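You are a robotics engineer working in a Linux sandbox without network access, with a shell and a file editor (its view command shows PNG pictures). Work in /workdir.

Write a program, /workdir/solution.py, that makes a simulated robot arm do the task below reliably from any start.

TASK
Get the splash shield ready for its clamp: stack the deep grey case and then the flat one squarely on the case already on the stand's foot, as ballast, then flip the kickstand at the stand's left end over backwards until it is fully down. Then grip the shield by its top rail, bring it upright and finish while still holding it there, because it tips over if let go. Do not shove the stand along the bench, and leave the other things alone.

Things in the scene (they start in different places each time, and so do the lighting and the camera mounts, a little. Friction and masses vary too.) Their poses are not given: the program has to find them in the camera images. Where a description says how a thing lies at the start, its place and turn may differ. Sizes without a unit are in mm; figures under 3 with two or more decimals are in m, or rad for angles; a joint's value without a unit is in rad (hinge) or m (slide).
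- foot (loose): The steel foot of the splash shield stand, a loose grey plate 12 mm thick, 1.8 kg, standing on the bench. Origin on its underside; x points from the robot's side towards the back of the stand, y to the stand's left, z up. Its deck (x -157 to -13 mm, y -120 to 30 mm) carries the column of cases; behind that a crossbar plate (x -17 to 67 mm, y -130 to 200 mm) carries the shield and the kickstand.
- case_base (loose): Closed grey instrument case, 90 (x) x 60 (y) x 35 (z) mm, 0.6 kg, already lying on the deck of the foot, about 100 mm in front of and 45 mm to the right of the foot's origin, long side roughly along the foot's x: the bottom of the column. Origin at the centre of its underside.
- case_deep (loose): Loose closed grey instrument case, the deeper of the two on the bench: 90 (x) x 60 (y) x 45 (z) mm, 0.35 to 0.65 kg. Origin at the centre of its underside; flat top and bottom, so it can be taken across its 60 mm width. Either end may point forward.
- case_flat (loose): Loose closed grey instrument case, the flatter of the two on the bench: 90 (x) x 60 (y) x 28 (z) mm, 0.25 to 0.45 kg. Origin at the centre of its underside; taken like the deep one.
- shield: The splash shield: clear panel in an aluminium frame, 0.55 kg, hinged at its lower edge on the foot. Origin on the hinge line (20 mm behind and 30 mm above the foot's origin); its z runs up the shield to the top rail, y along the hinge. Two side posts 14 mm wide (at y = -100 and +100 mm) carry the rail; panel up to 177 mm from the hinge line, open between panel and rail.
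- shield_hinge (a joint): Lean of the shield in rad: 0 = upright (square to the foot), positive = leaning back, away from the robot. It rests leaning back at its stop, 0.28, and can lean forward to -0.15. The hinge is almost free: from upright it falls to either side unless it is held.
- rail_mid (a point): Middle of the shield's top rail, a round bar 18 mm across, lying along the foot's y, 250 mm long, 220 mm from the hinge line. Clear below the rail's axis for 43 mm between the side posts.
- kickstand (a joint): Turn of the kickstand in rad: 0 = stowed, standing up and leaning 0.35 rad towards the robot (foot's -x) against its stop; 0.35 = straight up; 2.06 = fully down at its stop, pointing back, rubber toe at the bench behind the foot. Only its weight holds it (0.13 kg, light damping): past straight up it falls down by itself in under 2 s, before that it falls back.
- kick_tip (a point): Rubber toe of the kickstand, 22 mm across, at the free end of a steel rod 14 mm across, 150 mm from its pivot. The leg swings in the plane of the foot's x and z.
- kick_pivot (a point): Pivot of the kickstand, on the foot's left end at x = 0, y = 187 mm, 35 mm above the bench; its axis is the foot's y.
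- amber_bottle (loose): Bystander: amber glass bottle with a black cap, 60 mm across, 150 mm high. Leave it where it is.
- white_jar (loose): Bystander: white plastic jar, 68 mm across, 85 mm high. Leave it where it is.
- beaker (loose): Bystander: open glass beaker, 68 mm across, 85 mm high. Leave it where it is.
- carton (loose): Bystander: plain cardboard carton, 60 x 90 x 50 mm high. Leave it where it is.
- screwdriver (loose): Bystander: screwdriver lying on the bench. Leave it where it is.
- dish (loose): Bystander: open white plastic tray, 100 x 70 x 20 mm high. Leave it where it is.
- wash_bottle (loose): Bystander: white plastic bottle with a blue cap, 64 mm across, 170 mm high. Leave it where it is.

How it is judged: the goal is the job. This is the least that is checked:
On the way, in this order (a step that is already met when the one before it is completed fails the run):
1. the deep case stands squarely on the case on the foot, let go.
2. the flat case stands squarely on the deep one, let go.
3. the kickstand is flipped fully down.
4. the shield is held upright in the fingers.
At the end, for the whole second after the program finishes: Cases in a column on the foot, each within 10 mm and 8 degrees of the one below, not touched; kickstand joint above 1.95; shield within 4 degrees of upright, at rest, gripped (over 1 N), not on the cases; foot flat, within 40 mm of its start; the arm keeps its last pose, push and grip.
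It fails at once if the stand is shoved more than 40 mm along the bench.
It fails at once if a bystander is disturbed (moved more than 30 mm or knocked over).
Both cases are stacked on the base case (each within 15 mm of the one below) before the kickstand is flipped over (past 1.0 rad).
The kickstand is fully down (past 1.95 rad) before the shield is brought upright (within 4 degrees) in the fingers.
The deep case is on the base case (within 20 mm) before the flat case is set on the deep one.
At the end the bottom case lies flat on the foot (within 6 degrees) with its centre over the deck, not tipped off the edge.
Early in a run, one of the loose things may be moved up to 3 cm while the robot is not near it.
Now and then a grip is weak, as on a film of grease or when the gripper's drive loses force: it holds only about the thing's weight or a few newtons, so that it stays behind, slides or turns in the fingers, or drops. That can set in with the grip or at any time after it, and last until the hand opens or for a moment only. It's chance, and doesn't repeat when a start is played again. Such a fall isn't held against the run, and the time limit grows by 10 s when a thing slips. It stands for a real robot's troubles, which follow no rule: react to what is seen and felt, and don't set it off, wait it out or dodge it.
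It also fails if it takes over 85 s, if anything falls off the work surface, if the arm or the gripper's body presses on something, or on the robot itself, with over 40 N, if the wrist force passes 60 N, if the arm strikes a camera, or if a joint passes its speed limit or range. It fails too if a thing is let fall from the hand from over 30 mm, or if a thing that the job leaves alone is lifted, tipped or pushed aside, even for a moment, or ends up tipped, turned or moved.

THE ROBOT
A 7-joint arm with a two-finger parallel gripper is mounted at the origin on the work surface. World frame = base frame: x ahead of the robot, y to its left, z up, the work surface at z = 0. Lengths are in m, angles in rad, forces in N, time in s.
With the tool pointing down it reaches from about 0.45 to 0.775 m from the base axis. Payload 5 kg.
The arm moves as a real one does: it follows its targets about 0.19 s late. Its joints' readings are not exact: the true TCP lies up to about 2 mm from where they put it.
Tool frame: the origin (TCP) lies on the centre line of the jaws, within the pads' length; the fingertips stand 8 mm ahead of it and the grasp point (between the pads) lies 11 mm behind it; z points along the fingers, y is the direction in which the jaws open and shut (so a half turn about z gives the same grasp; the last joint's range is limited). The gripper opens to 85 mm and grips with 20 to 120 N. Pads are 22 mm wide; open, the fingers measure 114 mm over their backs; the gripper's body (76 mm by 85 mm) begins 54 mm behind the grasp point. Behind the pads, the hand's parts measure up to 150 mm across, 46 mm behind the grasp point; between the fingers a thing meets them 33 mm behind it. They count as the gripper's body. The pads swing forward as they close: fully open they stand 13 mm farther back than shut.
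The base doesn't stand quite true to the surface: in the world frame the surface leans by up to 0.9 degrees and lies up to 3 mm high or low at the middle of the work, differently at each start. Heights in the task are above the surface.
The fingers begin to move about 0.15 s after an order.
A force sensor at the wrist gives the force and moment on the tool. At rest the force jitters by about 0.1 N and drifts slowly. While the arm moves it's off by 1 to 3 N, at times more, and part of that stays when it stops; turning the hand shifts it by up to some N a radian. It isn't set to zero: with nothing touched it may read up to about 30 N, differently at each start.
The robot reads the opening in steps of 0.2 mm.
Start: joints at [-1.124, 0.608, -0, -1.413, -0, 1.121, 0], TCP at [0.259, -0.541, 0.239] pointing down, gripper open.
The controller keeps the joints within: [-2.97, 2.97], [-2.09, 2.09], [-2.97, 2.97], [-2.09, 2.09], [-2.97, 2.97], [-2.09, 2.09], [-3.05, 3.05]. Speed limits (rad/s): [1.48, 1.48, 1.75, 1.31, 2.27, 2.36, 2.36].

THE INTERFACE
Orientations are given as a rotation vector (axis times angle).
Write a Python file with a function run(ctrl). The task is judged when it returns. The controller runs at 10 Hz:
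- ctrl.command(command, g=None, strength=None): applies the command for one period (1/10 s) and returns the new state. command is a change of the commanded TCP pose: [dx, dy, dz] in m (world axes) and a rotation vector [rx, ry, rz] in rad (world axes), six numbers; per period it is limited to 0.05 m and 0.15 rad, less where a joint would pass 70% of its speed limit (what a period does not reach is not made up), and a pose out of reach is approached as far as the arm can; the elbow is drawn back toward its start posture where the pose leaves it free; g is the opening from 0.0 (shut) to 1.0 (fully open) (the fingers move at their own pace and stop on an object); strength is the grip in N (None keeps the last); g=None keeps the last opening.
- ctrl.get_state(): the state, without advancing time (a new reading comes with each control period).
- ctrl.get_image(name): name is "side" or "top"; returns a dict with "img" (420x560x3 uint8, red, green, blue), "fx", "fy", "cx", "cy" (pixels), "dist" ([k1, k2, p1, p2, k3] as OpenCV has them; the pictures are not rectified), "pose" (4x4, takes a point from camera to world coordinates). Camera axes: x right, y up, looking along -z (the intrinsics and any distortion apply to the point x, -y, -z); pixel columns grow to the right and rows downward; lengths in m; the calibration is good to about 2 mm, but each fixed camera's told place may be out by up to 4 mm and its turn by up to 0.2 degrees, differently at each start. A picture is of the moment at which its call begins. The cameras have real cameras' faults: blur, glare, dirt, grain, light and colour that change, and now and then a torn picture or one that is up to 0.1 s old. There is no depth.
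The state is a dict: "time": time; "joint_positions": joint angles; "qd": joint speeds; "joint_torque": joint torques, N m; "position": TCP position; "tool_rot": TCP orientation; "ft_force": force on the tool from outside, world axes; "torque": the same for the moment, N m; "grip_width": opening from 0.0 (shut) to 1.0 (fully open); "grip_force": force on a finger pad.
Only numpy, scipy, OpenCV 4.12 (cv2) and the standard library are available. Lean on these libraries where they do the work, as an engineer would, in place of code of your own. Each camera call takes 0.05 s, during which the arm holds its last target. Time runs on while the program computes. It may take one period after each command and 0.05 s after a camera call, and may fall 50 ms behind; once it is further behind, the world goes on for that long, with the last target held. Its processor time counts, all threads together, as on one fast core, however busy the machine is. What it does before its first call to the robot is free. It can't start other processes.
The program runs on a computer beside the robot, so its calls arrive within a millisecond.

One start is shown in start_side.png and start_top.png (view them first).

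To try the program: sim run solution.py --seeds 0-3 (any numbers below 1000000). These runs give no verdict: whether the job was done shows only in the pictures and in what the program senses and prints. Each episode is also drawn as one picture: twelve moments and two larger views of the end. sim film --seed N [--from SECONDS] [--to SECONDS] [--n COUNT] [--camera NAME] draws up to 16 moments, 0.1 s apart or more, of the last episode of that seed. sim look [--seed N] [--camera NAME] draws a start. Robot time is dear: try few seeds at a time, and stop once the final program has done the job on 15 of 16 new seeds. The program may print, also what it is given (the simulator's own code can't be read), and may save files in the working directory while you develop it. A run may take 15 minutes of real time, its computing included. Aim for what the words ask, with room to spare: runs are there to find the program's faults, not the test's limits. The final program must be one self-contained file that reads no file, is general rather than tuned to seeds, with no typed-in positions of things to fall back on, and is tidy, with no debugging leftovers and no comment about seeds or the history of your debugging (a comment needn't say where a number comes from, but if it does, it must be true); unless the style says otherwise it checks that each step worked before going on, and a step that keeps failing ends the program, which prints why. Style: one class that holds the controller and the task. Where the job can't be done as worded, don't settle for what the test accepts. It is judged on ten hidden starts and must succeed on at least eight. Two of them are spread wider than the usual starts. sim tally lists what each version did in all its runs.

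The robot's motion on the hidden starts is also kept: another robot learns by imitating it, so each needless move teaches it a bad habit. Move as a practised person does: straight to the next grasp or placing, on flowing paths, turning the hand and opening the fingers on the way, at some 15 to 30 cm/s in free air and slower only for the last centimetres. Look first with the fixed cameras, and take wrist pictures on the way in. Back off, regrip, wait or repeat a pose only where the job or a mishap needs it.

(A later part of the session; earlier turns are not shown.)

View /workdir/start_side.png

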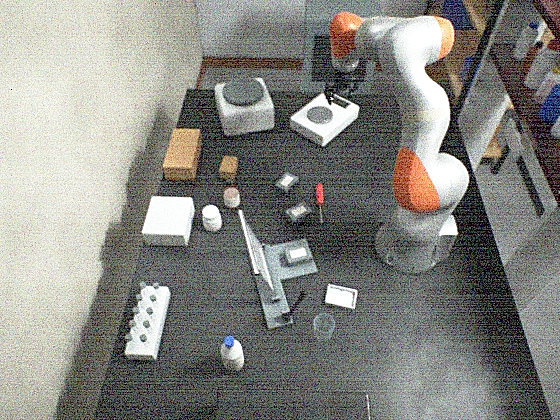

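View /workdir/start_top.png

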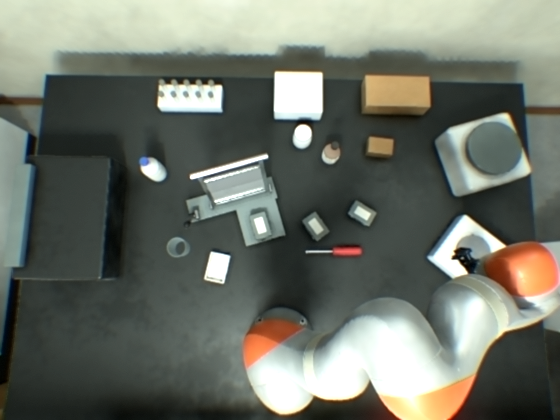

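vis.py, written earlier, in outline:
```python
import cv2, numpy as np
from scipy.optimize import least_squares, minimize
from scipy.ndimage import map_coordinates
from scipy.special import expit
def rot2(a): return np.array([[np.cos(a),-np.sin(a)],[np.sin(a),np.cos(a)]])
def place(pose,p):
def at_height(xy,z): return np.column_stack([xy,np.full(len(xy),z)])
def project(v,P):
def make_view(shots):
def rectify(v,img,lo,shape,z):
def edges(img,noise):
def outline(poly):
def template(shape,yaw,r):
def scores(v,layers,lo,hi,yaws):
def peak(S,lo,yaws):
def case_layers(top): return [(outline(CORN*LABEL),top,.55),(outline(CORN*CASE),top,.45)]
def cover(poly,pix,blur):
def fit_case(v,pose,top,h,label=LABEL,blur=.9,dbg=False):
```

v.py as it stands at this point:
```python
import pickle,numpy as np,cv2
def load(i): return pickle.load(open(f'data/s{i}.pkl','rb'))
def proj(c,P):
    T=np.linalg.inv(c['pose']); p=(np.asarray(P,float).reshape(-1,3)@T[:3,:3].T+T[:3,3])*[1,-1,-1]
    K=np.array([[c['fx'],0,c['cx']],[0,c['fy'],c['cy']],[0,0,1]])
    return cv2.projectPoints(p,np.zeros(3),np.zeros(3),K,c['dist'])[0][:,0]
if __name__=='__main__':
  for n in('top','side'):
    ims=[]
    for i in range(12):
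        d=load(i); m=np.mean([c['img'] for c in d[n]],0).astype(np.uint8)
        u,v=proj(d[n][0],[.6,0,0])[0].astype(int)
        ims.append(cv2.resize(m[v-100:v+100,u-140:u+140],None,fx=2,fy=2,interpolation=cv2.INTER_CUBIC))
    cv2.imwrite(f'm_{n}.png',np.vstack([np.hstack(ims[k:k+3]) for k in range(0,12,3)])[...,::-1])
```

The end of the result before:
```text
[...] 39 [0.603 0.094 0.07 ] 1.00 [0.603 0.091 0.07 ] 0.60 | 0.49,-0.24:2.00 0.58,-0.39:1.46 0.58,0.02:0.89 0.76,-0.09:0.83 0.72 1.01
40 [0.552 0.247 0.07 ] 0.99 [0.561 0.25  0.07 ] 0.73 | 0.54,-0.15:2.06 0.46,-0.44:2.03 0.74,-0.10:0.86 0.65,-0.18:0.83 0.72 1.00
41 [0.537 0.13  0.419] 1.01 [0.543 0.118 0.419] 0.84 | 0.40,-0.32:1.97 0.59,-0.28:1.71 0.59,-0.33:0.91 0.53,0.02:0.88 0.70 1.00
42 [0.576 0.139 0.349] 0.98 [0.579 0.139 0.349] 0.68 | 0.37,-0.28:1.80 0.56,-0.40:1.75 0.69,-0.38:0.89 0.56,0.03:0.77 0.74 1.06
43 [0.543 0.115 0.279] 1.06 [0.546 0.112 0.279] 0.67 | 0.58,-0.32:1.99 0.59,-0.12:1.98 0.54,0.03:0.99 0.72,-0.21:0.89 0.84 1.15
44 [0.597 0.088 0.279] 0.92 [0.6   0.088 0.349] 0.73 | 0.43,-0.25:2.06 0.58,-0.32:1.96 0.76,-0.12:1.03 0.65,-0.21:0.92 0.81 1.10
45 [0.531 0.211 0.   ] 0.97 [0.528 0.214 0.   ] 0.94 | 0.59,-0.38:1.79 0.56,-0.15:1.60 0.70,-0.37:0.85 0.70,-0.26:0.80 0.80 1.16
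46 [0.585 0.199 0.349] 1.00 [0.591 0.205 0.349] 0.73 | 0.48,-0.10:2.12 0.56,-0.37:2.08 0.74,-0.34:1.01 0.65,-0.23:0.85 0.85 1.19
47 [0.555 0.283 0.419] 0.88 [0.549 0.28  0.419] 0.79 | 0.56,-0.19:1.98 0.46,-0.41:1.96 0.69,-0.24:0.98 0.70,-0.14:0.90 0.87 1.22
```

```bash
cd /workdir; cat > t2.py <<'E'
from vis import *; from v import load; import time,pickle
R=pickle.load(open('c.pkl','rb'))
def local(v,p,top,r=.021,dy=20):
    yaws=p[2]+np.radians(np.arange(-dy,dy+1,10)); lo=p[:2]-r
    return peak(scores(v,case_layers(top),lo,p[:2]+r,yaws),lo,yaws)
acc={};O={}
for i in range(48):
    d=load(i); V={n:make_view(d[n][:3]) for n in('top','side')}
    foot,ps=R[i]; b=np.r_[place(foot,[-.1,-.045]),foot[2]]
    def both(p,top,h,r=.021):
        o={}
        for n in V:
            q,s=local(V[n],p,top,r); o[n]=fit_case(V[n],q,top,h); o[n]['s']=s
        return o
    t=time.time(); B=both(b,.047,.035,.03); t=time.time()-t
    H=[[both(p,h,h) for h in(.045,.028)] for p,_ in ps[:2]]
    df=lambda o:(o['side']['pose']-o['top']['pose'])
    cost=[np.linalg.norm((df(H[0][k])-df(H[1][1-k]))[:2]) for k in(0,1)]
    k=int(np.argmin(cost)); D,F=(H[0][0],H[1][1]) if k==0 else (H[1][0],H[0][1])
    bl=rot2(-foot[2])@(B['top']['pose'][:2]-foot[:2])
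    print(i,np.round(np.array(cost)*1e3),'base',np.round(bl*1e3),round(np.degrees(B['top']['pose'][2]-foot[2])),*['| %5.1f %5.1f %5.1f s%.2f %.2f sd%.2f %.2f'%(*(df(o)*[1e3,1e3,57.3]),o['top']['s'],o['side']['s'],o['top']['sd'][:2].max()*1e3,o['side']['sd'][:2].max()*1e3) for o in(B,D,F)],'%.3f'%t)
    O[i]=(B,D,F)
    for nm,o,top in(('b',B,.047),('d',D,.045),('f',F,.028)):
        for n in V:
            if o[n]['s']<.95: continue
            g=np.mgrid[-60:61,-60:61].transpose(1,2,0)[...,::-1]/1e3
            P=place(o[n]['pose'],np.dstack([g,np.full(g.shape[:2],top)]))
            im=cv2.remap(V[n]['grey'],project(V[n],P).astype(np.float32),None,cv2.INTER_CUBIC)
            acc.setdefault((n,nm),[]).append(im)
pickle.dump(O,open('f.pkl','wb'))
A={k:np.mean(a,0) for k,a in acc.items()}
for k,a in A.items():
    gx=np.gradient(a[55:66].mean(0)); gy=np.gradient(a[:,50:71].mean(1))
    print(k,gx[25:45].argmax()-35,gx[75:95].argmin()+15,gy[35:55].argmax()-25,gy[65:85].argmin()+5)
cv2.imwrite('a.png',cv2.resize(np.vstack([np.hstack([A[n,m] for m in 'bdf']) for n in('top','side')]),None,fx=3,fy=3))
E
python3 t2.py
```

View /workdir/a.png

```text
0 [24.  2.] base [-103.  -44.] -2 |   4.4  -7.2   2.1 s0.86 0.95 sd0.24 0.25 |   2.7  -6.2   0.6 s0.97 1.01 sd0.09 0.18 |   2.3  -7.8  -0.6 s1.05 1.01 sd0.09 0.24 0.069
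1 [ 2. 25.] base [-100.  -40.] 1 |  -7.7  -0.9  -0.3 s0.70 0.59 sd0.17 0.32 |  -5.2   3.7   0.2 s1.07 1.00 sd0.07 0.32 |  -6.3   2.6   0.5 s1.05 1.02 sd0.10 0.25 0.046
2 [ 1. 23.] base [-98. -43.] -4 |   3.8   6.4   0.6 s0.66 0.56 sd0.14 0.36 |   4.3  10.1  -0.2 s1.04 1.02 sd0.08 0.28 |   3.8   9.0   0.3 s1.03 1.01 sd0.07 0.22 0.047
3 [ 1. 27.] base [-107.  -42.] -6 |  -1.5   1.6  -0.7 s0.90 0.82 sd0.20 0.22 |  -0.6   0.8  -0.3 s1.04 1.02 sd0.09 0.23 |  -1.3   0.4   0.1 s1.06 0.99 sd0.10 0.37 0.050
4 [26.  1.] base [-104.  -47.] -5 |   2.7   3.7   0.3 s0.89 0.55 sd0.23 0.21 |   3.8   4.7   0.3 s1.03 0.77 sd0.09 0.25 |   4.3   3.5   0.2 s1.06 0.77 sd0.09 0.24 0.041
5 [ 1. 26.] base [-99. -47.] -3 |   3.6   4.1   0.9 s0.86 0.78 sd0.13 0.22 |   5.6   4.4   0.4 s1.02 0.99 sd0.10 0.24 |   4.7   4.2   0.9 s1.05 0.95 sd0.09 0.26 0.056
6 [25.  0.] base [-98. -43.] -4 |   5.8   1.1   0.7 s0.82 0.76 sd0.22 0.12 |   2.3   2.6  -0.0 s1.05 1.01 sd0.14 0.25 |   2.4   2.4   0.5 s1.06 1.03 sd0.10 0.19 0.047
7 [ 0. 25.] base [-103.  -44.] 5 |   2.6   0.5  -0.7 s0.70 0.57 sd0.34 0.45 |   3.7   5.0   0.2 s1.07 0.81 sd0.09 0.24 |   3.6   5.0  -0.6 s1.06 0.69 sd0.11 0.22 0.080
8 [ 2. 26.] base [-97. -48.] -1 |  -3.2  -3.7  -0.9 s1.00 0.79 sd0.12 0.25 |  -1.5  -4.2   0.5 s1.06 1.01 sd0.12 0.26 |  -3.1  -3.6   0.2 s1.06 1.00 sd0.07 0.20 0.050
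9 [28.  4.] base [-120.  -42.] 4 |  15.1  19.4   3.1 s0.32 0.87 sd0.34 0.26 |  -0.2   9.2   0.2 s0.48 0.98 sd0.11 0.27 |  -1.7  13.1   0.7 s0.54 0.98 sd0.08 0.29 0.064
10 [ 2. 27.] base [-101.  -48.] 4 |  -0.6   5.3   1.7 s0.86 0.88 sd0.23 0.25 |  -0.7   8.9   0.4 s1.01 1.02 sd0.08 0.21 |   0.7  10.7   0.7 s1.05 1.02 sd0.08 0.23 0.039
11 [26.  1.] base [-101.  -42.] -4 |   7.0   4.9  -1.9 s0.59 0.57 sd0.35 0.21 |   8.4   2.5   0.1 s0.47 0.81 sd0.11 0.21 |   8.3   3.1   0.4 s0.51 0.95 sd0.12 0.26 0.071
12 [ 1. 22.] base [-104.  -46.] -6 |   0.7   0.5   0.1 s0.67 0.73 sd0.28 0.20 |   3.7  -1.6  -1.0 s1.03 0.60 sd0.09 0.25 |   2.7  -0.7  -0.4 s1.05 0.30 sd0.11 0.23 0.058
13 [24.  1.] base [-106.  -41.] -7 |  -6.1  -2.4  -0.2 s0.73 0.59 sd0.12 0.13 |  -5.9   0.8   0.1 s1.02 0.99 sd0.08 0.21 |  -6.0  -0.4   0.6 s1.07 1.07 sd0.07 0.19 0.047
14 [28.  2.] base [-102.  -47.] 1 |   6.1  -2.8   2.4 s0.91 0.72 sd0.17 0.18 |   4.5  -5.1  -0.3 s0.98 0.87 sd0.08 0.16 |   4.9  -3.2  -0.0 s0.98 0.88 sd0.07 0.17 0.059
15 [26.  2.] base [-99. -51.] -1 |  -2.4   3.0   0.3 s0.87 0.59 sd0.17 0.19 |  -3.0   6.1   0.7 s0.55 0.99 sd0.13 0.18 |  -1.1   6.9   1.0 s0.93 0.96 sd0.15 0.22 0.044
16 [24.  1.] base [-99. -49.] 4 |   7.4  -0.2   0.6 s0.82 0.43 sd0.19 0.25 |   8.7  -2.4   0.5 s1.03 0.56 sd0.10 0.22 |   7.8  -2.1   0.8 s1.06 0.85 sd0.10 0.17 0.048
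17 [26.  1.] base [-105.  -48.] 1 |   7.1  -9.9   0.5 s0.68 0.58 sd0.26 0.21 |   7.6  -7.8   0.2 s1.01 0.81 sd0.10 0.37 |   6.6  -7.7  -0.3 s1.06 0.96 sd0.08 0.27 0.056
18 [26.  0.] base [-111.  -38.] 2 |  17.5   3.0  -4.7 s0.22 0.50 sd0.58 0.31 |   0.6   6.8  -0.1 s0.60 0.86 sd0.10 0.25 |   0.9   7.1  -0.6 s0.93 0.99 sd0.16 0.23 0.047
19 [ 7. 29.] base [-100.  -44.] 1 |   5.3  -4.1  -0.1 s0.84 0.36 sd0.16 0.20 |   5.0  -1.2   0.4 s1.00 0.64 sd0.10 0.23 |  11.7  -0.5 -10.5 s1.04 0.41 sd0.09 1.16 0.058
20 [25.  1.] base [-98. -52.] 8 |   5.2   0.5  -0.1 s0.71 0.74 sd0.11 0.21 |   5.7  -1.8  -0.5 s0.98 1.03 sd0.07 0.26 |   5.4  -2.4  -0.0 s1.06 1.03 sd0.10 0.22 0.042
21 [25.  1.] base [-104.  -41.] -6 |  -5.6  -3.8   2.0 s0.86 0.82 sd0.22 0.19 |  -7.0  -2.9   0.5 s1.07 0.98 sd0.08 0.21 |  -8.0  -3.0   0.1 s1.04 1.02 sd0.10 0.21 0.054
22 [26.  1.] base [-101.  -38.] 4 |  -4.3   3.0  -1.0 s0.71 0.60 sd0.15 0.23 |  -1.2   3.2   0.5 s1.04 0.93 sd0.09 0.22 |  -1.0   4.5   0.1 s1.03 0.95 sd0.11 0.21 0.053
23 [25.  1.] base [-103.  -41.] -5 |  -2.1   1.1   1.4 s0.97 0.80 sd0.13 0.17 |  -1.5   0.6   0.7 s0.99 0.82 sd0.10 0.27 |  -0.4   0.7   0.3 s1.03 0.86 sd0.10 0.24 0.053
24 [26.  0.] base [-96. -48.] -4 |   6.2 -13.0   0.9 s0.92 0.78 sd0.13 0.24 |   7.1 -12.7  -0.0 s1.07 1.04 sd0.07 0.21 |   7.4 -12.3  -0.1 s1.05 1.02 sd0.09 0.32 0.046
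25 [ 2. 27.] base [-105.  -49.] 4 |   2.1   3.1   1.3 s0.75 0.74 sd0.22 0.39 |   0.7   0.8  -0.5 s1.04 0.99 sd0.09 0.21 |   1.7   2.9   0.0 s1.01 0.96 sd0.10 0.18 0.046
26 [26.  1.] base [-96. -48.] -3 |  11.0   5.4   2.2 s0.88 0.37 sd0.19 0.27 |  10.2   3.4   0.4 s1.06 0.93 sd0.10 0.22 |  11.2   4.2  -0.1 s1.08 0.93 sd0.08 0.21 0.047
27 [ 5. 30.] base [-99. -44.] -3 |  -5.9   2.9   0.2 s0.74 0.74 sd0.14 0.29 |  -8.1   5.6  -0.3 s0.99 0.88 sd0.08 0.16 |  -7.3  10.0   0.0 s1.05 0.83 sd0.08 0.21 0.046
28 [25.  0.] base [-105.  -48.] 7 |   2.6  -3.2   0.7 s0.91 0.90 sd0.15 0.18 |   0.6  -2.1  -0.2 s1.03 0.86 sd0.09 0.20 |   1.0  -2.3   0.1 s1.05 0.96 sd0.06 0.16 0.050
29 [28.  2.] base [-105.  -51.] 0 |   0.0   5.1   0.5 s1.02 0.85 sd0.14 0.39 |  -4.7   1.0  -1.0 s1.05 0.89 sd0.09 0.35 |  -4.0   3.1   1.4 s1.07 0.91 sd0.09 0.20 0.040
30 [28.  4.] base [-100.  -40.] -8 |   6.9   0.7  -0.2 s0.80 0.41 sd0.20 0.17 |   7.7  -5.6   0.1 s0.59 0.60 sd0.10 0.20 |   7.5  -1.6  -0.3 s1.05 0.46 sd0.09 0.44 0.044
31 [25.  2.] base [-97. -53.] -2 | -12.6  -3.9   0.4 s0.61 0.57 sd0.11 0.33 |  -7.6  -3.4   0.0 s1.05 0.52 sd0.10 0.25 |  -9.6  -3.5  -0.2 s1.06 0.74 sd0.09 0.20 0.050
32 [ 1. 27.] base [-100.  -38.] 1 |   2.9  -4.6  -0.7 s0.70 0.48 sd0.14 0.35 |   3.9  -4.6   0.4 s1.06 1.03 sd0.07 0.20 |   3.3  -4.6   0.0 s1.06 1.01 sd0.08 0.30 0.040
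33 [25.  1.] base [-100.  -46.] 0 |  -0.9   2.5   1.6 s0.68 0.66 sd0.23 0.20 |  -2.7   4.8  -0.3 s1.03 0.98 sd0.10 0.29 |  -2.0   4.4   0.7 s1.05 1.05 sd0.10 0.20 0.045
34 [ 3. 25.] base [-103.  -42.] 4 |  -2.9   5.7   0.6 s0.76 0.75 sd0.16 0.20 |  -2.7   5.8   0.8 s1.03 1.03 sd0.09 0.18 |  -5.6   5.7  -0.6 s0.81 1.03 sd0.22 0.24 0.041
35 [25.  3.] base [-102.  -52.] 7 |  -0.8   1.7  -0.7 s0.81 0.92 sd0.25 0.26 |  -2.5   5.0   0.6 s0.94 0.90 sd0.07 0.15 |  -5.1   5.3  -0.4 s1.03 1.02 sd0.08 0.23 0.051
36 [24.  1.] base [-104.  -42.] 3 |   0.5  -0.1   0.7 s0.77 0.74 sd0.20 0.22 |   0.5   0.0  -0.4 s1.04 0.96 sd0.10 0.23 |  -0.3  -0.7   1.0 s1.06 1.00 sd0.09 0.24 0.049
37 [ 2. 23.] base [-109.  -41.] -6 |   7.4   3.5   0.8 s0.54 0.80 sd0.35 0.24 |   1.9  -4.8   0.2 s0.89 0.98 sd0.11 0.26 |   0.9  -6.8  -0.1 s0.92 0.93 sd0.11 0.30 0.054
38 [26.  2.] base [-94. -52.] 1 |  -3.2   5.7   3.0 s0.61 0.56 sd0.17 0.77 |  -4.6   1.0  -0.4 s0.99 0.89 sd0.10 0.20 |  -3.0   2.9   1.1 s0.99 0.89 sd0.14 0.18 0.056
39 [ 1. 25.] base [-99. -44.] -2 |   0.6  -1.2   0.1 s0.67 0.57 sd0.11 0.21 |   0.8   1.8   0.6 s0.98 1.03 sd0.13 0.21 |   1.3   1.3   0.6 s0.46 1.02 sd0.09 0.22 0.043
40 [ 4. 23.] base [-98. -40.] -3 |   6.9   5.6  -1.2 s0.81 0.80 sd0.21 0.22 |   7.9   0.4   0.2 s1.04 1.03 sd0.10 0.20 |   5.6  -2.8  -0.6 s1.04 0.99 sd0.08 0.26 0.054
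41 [27.  1.] base [-99. -45.] 0 |   3.5  -9.7   0.3 s0.80 0.73 sd0.11 0.25 |   2.9 -16.1   0.3 s1.05 0.87 sd0.10 0.22 |   2.2 -15.6   0.1 s1.04 0.91 sd0.08 0.20 0.047
42 [24.  1.] base [-105.  -40.] 2 |   1.9   0.6   1.7 s0.75 0.61 sd0.11 0.31 |   2.7   4.5   0.2 s1.04 0.69 sd0.09 0.31 |   1.8   3.7   0.6 s1.04 0.74 sd0.07 0.29 0.042
43 [26.  1.] base [-101.  -45.] -5 |   3.0  -4.1   2.3 s0.87 0.74 sd0.20 0.26 |   0.9  -6.9  -0.4 s1.04 0.97 sd0.07 0.19 |  -0.1  -6.6  -0.2 s1.03 0.96 sd0.08 0.26 0.056
44 [30.  2.] base [-102.  -44.] -1 |   2.5  -2.1   2.7 s1.00 0.89 sd0.17 0.34 |   1.5 -10.2  -1.2 s1.02 0.97 sd0.08 0.24 |   0.9  -8.2  -0.4 s1.07 0.98 sd0.08 0.27 0.048
45 [ 2. 25.] base [-120.  -44.] 0 |  16.1   7.7  -0.6 s0.42 0.83 sd0.31 0.27 |  -2.3   5.4  -1.0 s0.84 0.97 sd0.10 0.22 |  -3.9   6.4  -0.2 s0.63 0.98 sd0.09 0.19 0.053
46 [27.  3.] base [-96. -47.] 2 |   4.9   6.2   0.9 s1.00 0.86 sd0.13 0.16 |   2.5   0.7  -0.2 s1.05 1.04 sd0.09 0.23 |   1.2   3.0   1.5 s1.06 1.06 sd0.11 0.23 0.051
47 [25.  1.] base [-101.  -45.] 3 |  -6.5   2.0   0.3 s0.79 0.85 sd0.15 0.22 |  -7.4   3.2   0.1 s1.05 0.92 sd0.08 0.24 |  -6.6   4.5   0.7 s1.07 0.89 sd0.07 0.17 0.057
('side', 'b') -30 27 -15 16
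('top', 'd') -29 29 -17 16
('side', 'd') -29 29 -16 17
('top', 'f') -29 29 -17 16
('side', 'f') -30 29 -16 17
('top', 'b') -28 29 -16 16
[ WARN:0@12.893] global loadsave.cpp:1063 imwrite_ Unsupported depth image for selected encoder is fallbacked to CV_8U.
```

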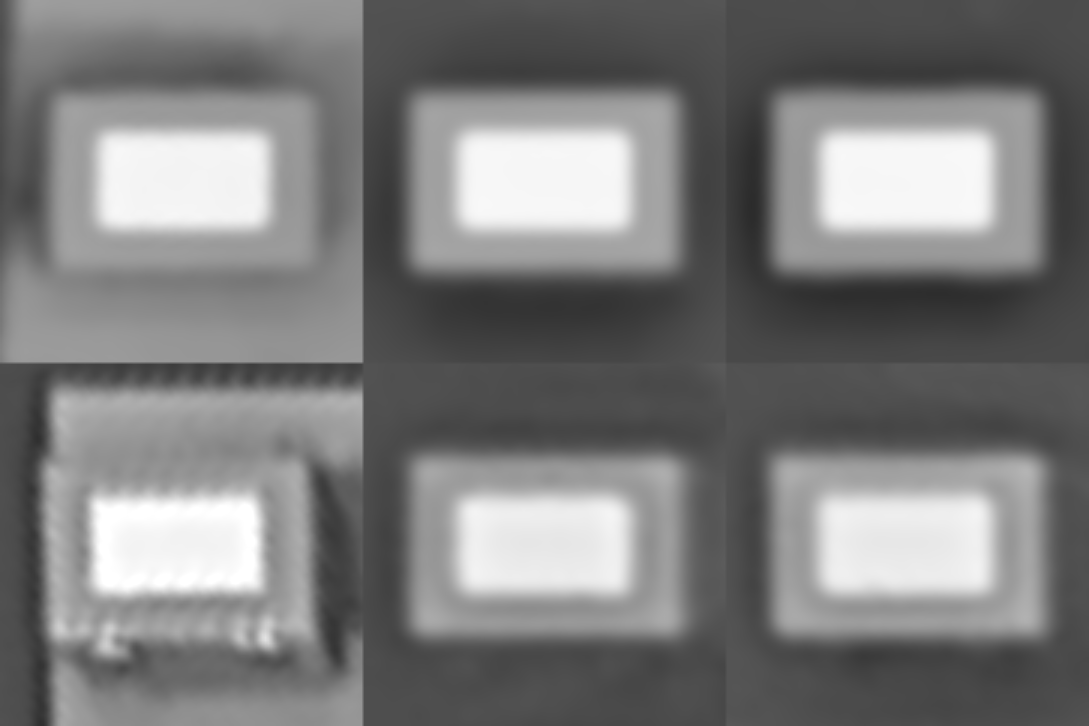

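```bash
cd /workdir; cat > t3.py <<'E'
from vis import *; from v import load
acc={'top':[],'side':[]}
g=np.mgrid[-200:200,-200:200].transpose(1,2,0)[...,::-1]/1e3
P=np.dstack([g,np.zeros(g.shape[:2])])
for i in range(48):
    d=load(i)
    for n in acc:
        v=make_view(d[n][:3]); acc[n].append(cv2.remap(v['img'],project(v,P).astype(np.float32),None,cv2.INTER_CUBIC))
cv2.imwrite('a.png',np.vstack([np.hstack([np.mean(acc[n],0)]+[acc[n][k] for k in ks]) for n in acc for ks in([0,5,11],)]+[np.hstack([acc[n][k] for k in (9,18,30,42)]) for n in acc]).clip(0,255).astype(np.uint8)[...,::-1])
E
python3 t3.py
```

View /workdir/a.png

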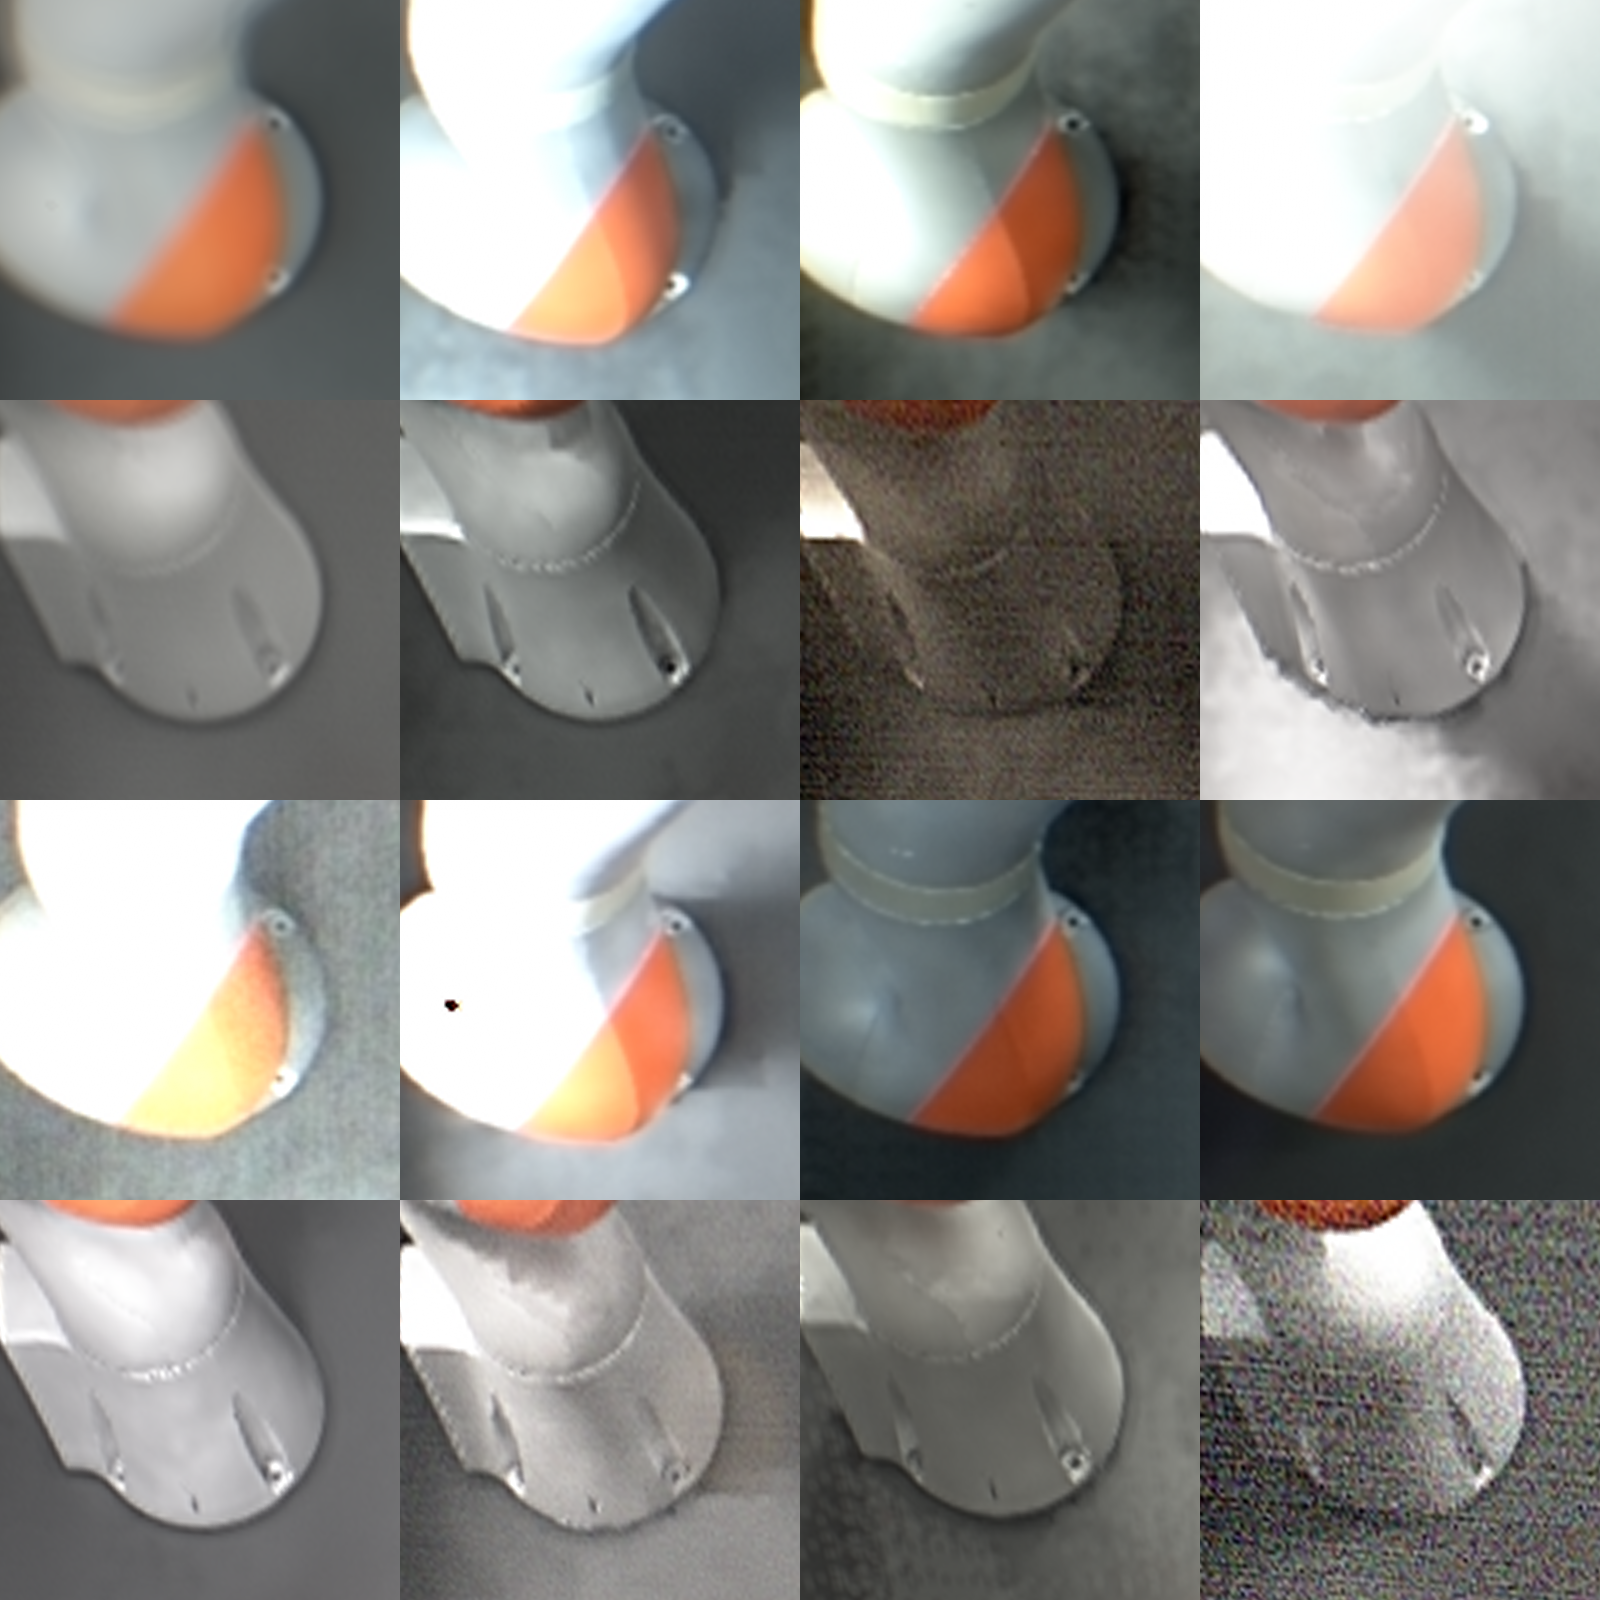

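```bash
cd /workdir; cat > t4.py <<'E'
from vis import *; from v import load; import pickle
O=pickle.load(open('f.pkl','rb'))
def arc(c,r,a0,a1,sign=1,step=.003):
    a=np.radians(np.linspace(a0,a1,int(np.radians(a1-a0)*r/step))); u=np.column_stack([np.cos(a),np.sin(a)])
    return np.array(c)+r*u,-sign*u
def cat(*s): return np.vstack([a for a,b in s]),np.vstack([b for a,b in s])
def fit(v,shape,z=0):
    P,N=shape; P3=at_height(P,z)
    sh=np.mgrid[-.012:.0121:.0005,-.012:.0121:.0005].reshape(2,-1).T
    uv=project(v,P3); J=np.stack([project(v,P3+e)-uv for e in np.eye(3)[:2]*1e-3],-1)*1e3
    n=np.einsum('nij,nj->ni',J,N)*.002
    q=uv+np.einsum('nij,sj->sni',J,sh)
    f=lambda q:cv2.remap(v['soft'],q.astype(np.float32),None,cv2.INTER_CUBIC)
    d=f(q+n)-f(q-n); d=d/np.sqrt(np.abs(d).max(0)+5)
    s=d.mean(1); return sh[s.argmax()],s.max()
V=[{n:make_view(load(i)[n][:3]) for n in('top','side')} for i in range(48)]
diff=np.array([np.mean([(o['side']['pose']-o['top']['pose'])[:2] for o in O[i][1:]],0) for i in range(48)])*1e3
np.set_printoptions(precision=2,suppress=True)
print(diff.mean(0),diff.std(0))
for r in(.118,.120,.122):
  for b in (None,.074,.076,.078):
    T=[arc((0,0),r,-32,32)]+([arc((b,s*b),.005,0,350,-1,.0015) for s in(1,-1)] if b else [arc((0,0),r,-52,-32),arc((0,0),r,32,45)])
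    t=[fit(v['top'],cat(*T)) for v in V]; s=[fit(v['side'],arc((0,0),r,-15,125)) for v in V]
    ts,ss=np.array([a[1] for a in t]),np.array([a[1] for a in s])
    t=np.array([a[0] for a in t])*1e3; s=np.array([a[0] for a in s])*1e3
    e=diff-(s-t)
    print(r,b,'top',t.mean(0),t.std(0),ts.mean().round(2),'side',s.mean(0),s.std(0),ss.mean().round(2),'resid',np.median(e,0),1.48*np.median(np.abs(e-np.median(e,0)),0),e.std(0))
    if (r,b)==(.12,.076): keep=np.column_stack([t,ts,s,ss,e])
print(keep)
E
python3 t4.py
```

```text
[0.92 0.49] [4.72 5.62]
0.118 None top [1.92 0.13] [3.33 3.34] 4.09 side [ 1.22 -0.51] [3.54 4.49] 4.11 resid [1.39 1.82] [1.92 4.7 ] [2.33 4.35]
0.118 0.074 top [1.   0.54] [3.18 3.77] 3.38 side [ 1.22 -0.51] [3.54 4.49] 4.11 resid [0.35 2.08] [1.82 4.49] [2.2 4. ]
0.118 0.076 top [-0.42  0.69] [3.21 3.13] 3.4 side [ 1.22 -0.51] [3.54 4.49] 4.11 resid [-1.03  2.71] [1.87 4.05] [2.23 4.04]
0.118 0.078 top [-2.19  0.76] [3.31 2.92] 2.78 side [ 1.22 -0.51] [3.54 4.49] 4.11 resid [-2.83  2.28] [1.9  4.14] [2.27 4.27]
0.12 None top [-0.28  0.55] [3.28 3.34] 4.11 side [-0.3  -2.27] [3.47 4.31] 4.21 resid [0.73 3.57] [1.54 3.73] [2.17 4.12]
0.12 0.074 top [0.04 0.42] [3.06 3.74] 3.45 side [-0.3  -2.27] [3.47 4.31] 4.21 resid [1.04 3.49] [1.75 4.21] [2.11 3.86]
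0.12 0.076 top [-1.14  0.68] [3.15 3.13] 3.72 side [-0.3  -2.27] [3.47 4.31] 4.21 resid [-0.16  4.26] [1.65 3.48] [2.1 3.9]
0.12 0.078 top [-2.56  0.72] [3.28 2.95] 3.26 side [-0.3  -2.27] [3.47 4.31] 4.21 resid [-1.66  4.15] [1.35 3.45] [2.11 4.08]
0.122 None top [-2.51  0.67] [3.25 3.24] 4.14 side [-1.28 -3.64] [3.59 4.51] 4.26 resid [-0.23  5.45] [1.44 3.78] [3.11 5.09]
0.122 0.074 top [-1.06  0.44] [2.95 3.75] 3.27 side [-1.28 -3.64] [3.59 4.51] 4.26 resid [1.39 5.13] [1.72 4.07] [3.05 5.19]
0.122 0.076 top [-2.05  0.64] [3.01 3.11] 3.79 side [-1.28 -3.64] [3.59 4.51] 4.26 resid [0.34 5.58] [1.37 3.53] [3.14 4.89]
0.122 0.078 top [-3.28  0.73] [3.12 2.91] 3.59 side [-1.28 -3.64] [3.59 4.51] 4.26 resid [-1.05  5.8 ] [1.4  3.36] [3.16 5.01]
[[ -6.     7.5    2.12  -3.5   -2.5    3.56   0.02   2.97]
 [  2.     3.5    2.76  -4.     1.5    5.53   0.23   5.12]
 [  5.5    1.5    4.07  10.5    5.5    6.01  -0.91   5.59]
 [  0.    -2.5    3.98   0.    -2.     5.46  -0.95   0.06]
 [ -1.     2.     3.67   0.5    0.5    6.23   2.55   5.61]
 [ -3.5    0.5    3.41   3.    -9.     1.55  -1.34  13.83]
 [ -3.5   -3.     3.36  -0.5   -4.     1.77  -0.68   3.51]
 [ -0.5   -2.     4.33   3.5   -2.     6.85  -0.36   5.03]
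 [ -2.    -1.5    2.68 -11.   -12.     0.32   6.72   6.62]
 [  4.     2.5    3.37   2.     6.     5.17   1.04   7.67]
 [ -3.     1.5    2.15  -4.     2.5    2.89   1.02   8.79]
 [ -6.5   -1.     1.9    4.    -5.5    3.21  -2.16   7.29]
 [  0.5    3.5    4.33   2.5   -2.     3.87   1.21   4.35]
 [  1.5    2.     2.96  -4.5   -3.     3.82   0.08   5.22]
 [ -3.     1.5    5.3    3.    -3.     4.83  -1.29   0.36]
 [ -1.5    1.5    4.18  -3.    -1.     3.14  -0.51   9.  ]
 [ -2.5   -4.     3.51  -0.5   -8.     2.48   6.21   1.73]
 [ -6.5    5.5    3.62  -0.5   -4.5    4.52   1.14   2.25]
 [  0.5    1.5    3.84   0.5    6.5    3.93   0.77   1.91]
 [  2.5    3.     3.66   5.    -3.     3.42   5.84   5.16]
 [ -3.5   -3.5    2.79  -1.5  -12.     0.5    3.52   6.41]
 [  2.5    6.     5.13  -3.    -3.     3.52  -1.97   6.02]
 [ -1.5    0.     4.29  -2.    -1.5    6.46  -0.6    5.36]
 [ -0.5   -2.5    4.89  -1.5   -6.     4.83   0.07   4.18]
 [ -4.5    6.5    3.72   2.    -6.5    4.44   0.77   0.49]
 [ -4.    -1.     4.83  -1.5   -0.5    4.02  -1.31   1.32]
 [ -5.5    1.5    3.24   4.    -1.5    4.56   1.19   6.8 ]
 [  3.5   -4.5    4.39  -2.     0.     5.35  -2.16   3.3 ]
 [ -2.5    1.5    4.36   0.5   -0.5    4.55  -2.23  -0.19]
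 [ -1.     1.     4.6   -3.5    3.     5.56  -1.87   0.03]
 [ -3.    -2.     3.57   2.5   -6.     3.85   2.1    0.4 ]
 [  4.5    1.     2.    -4.    -7.5    2.69  -0.12   5.08]
 [ -4.     7.     2.5    0.5    1.5    5.98  -0.9    0.9 ]
 [ -4.     1.5    2.17  -4.5    0.5    3.63  -1.86   5.6 ]
 [ -0.5   -4.     5.17  -4.5   -0.5    3.92  -0.18   2.23]
 [ -1.5    1.     3.81  -2.5   -5.     2.5   -2.8   11.17]
 [ -3.    -2.5    5.06  -1.5   -8.     3.66  -1.42   5.18]
 [  1.    -1.     4.07   2.    -2.5    5.26   0.4   -4.33]
 [  2.     1.5    5.03  -0.5    4.5    4.76  -1.32  -1.06]
 [  0.    -2.5    4.35   0.5   -5.5    2.92   0.55   4.53]
 [ -7.5   -1.5    3.48  -1.5    0.     4.93   0.74  -2.68]
 [ -3.5    4.5    4.09  -0.5   -8.     5.33  -0.48  -3.3 ]
 [  1.5   -1.5    4.75   5.    -4.     4.27  -1.26   6.6 ]
 [ -5.     1.     2.29  -3.5   -1.5    4.67  -1.08  -4.26]
 [  3.     0.     3.91   3.5   -4.5    6.53   0.73  -4.73]
 [  1.    -4.5    3.56  -2.    -0.5    4.25  -0.14   1.93]
 [  1.5   -1.     3.25   2.5    0.     4.1    0.85   0.84]
 [  3.     7.     4.    -0.5    5.5    6.35  -3.51   5.34]]
```

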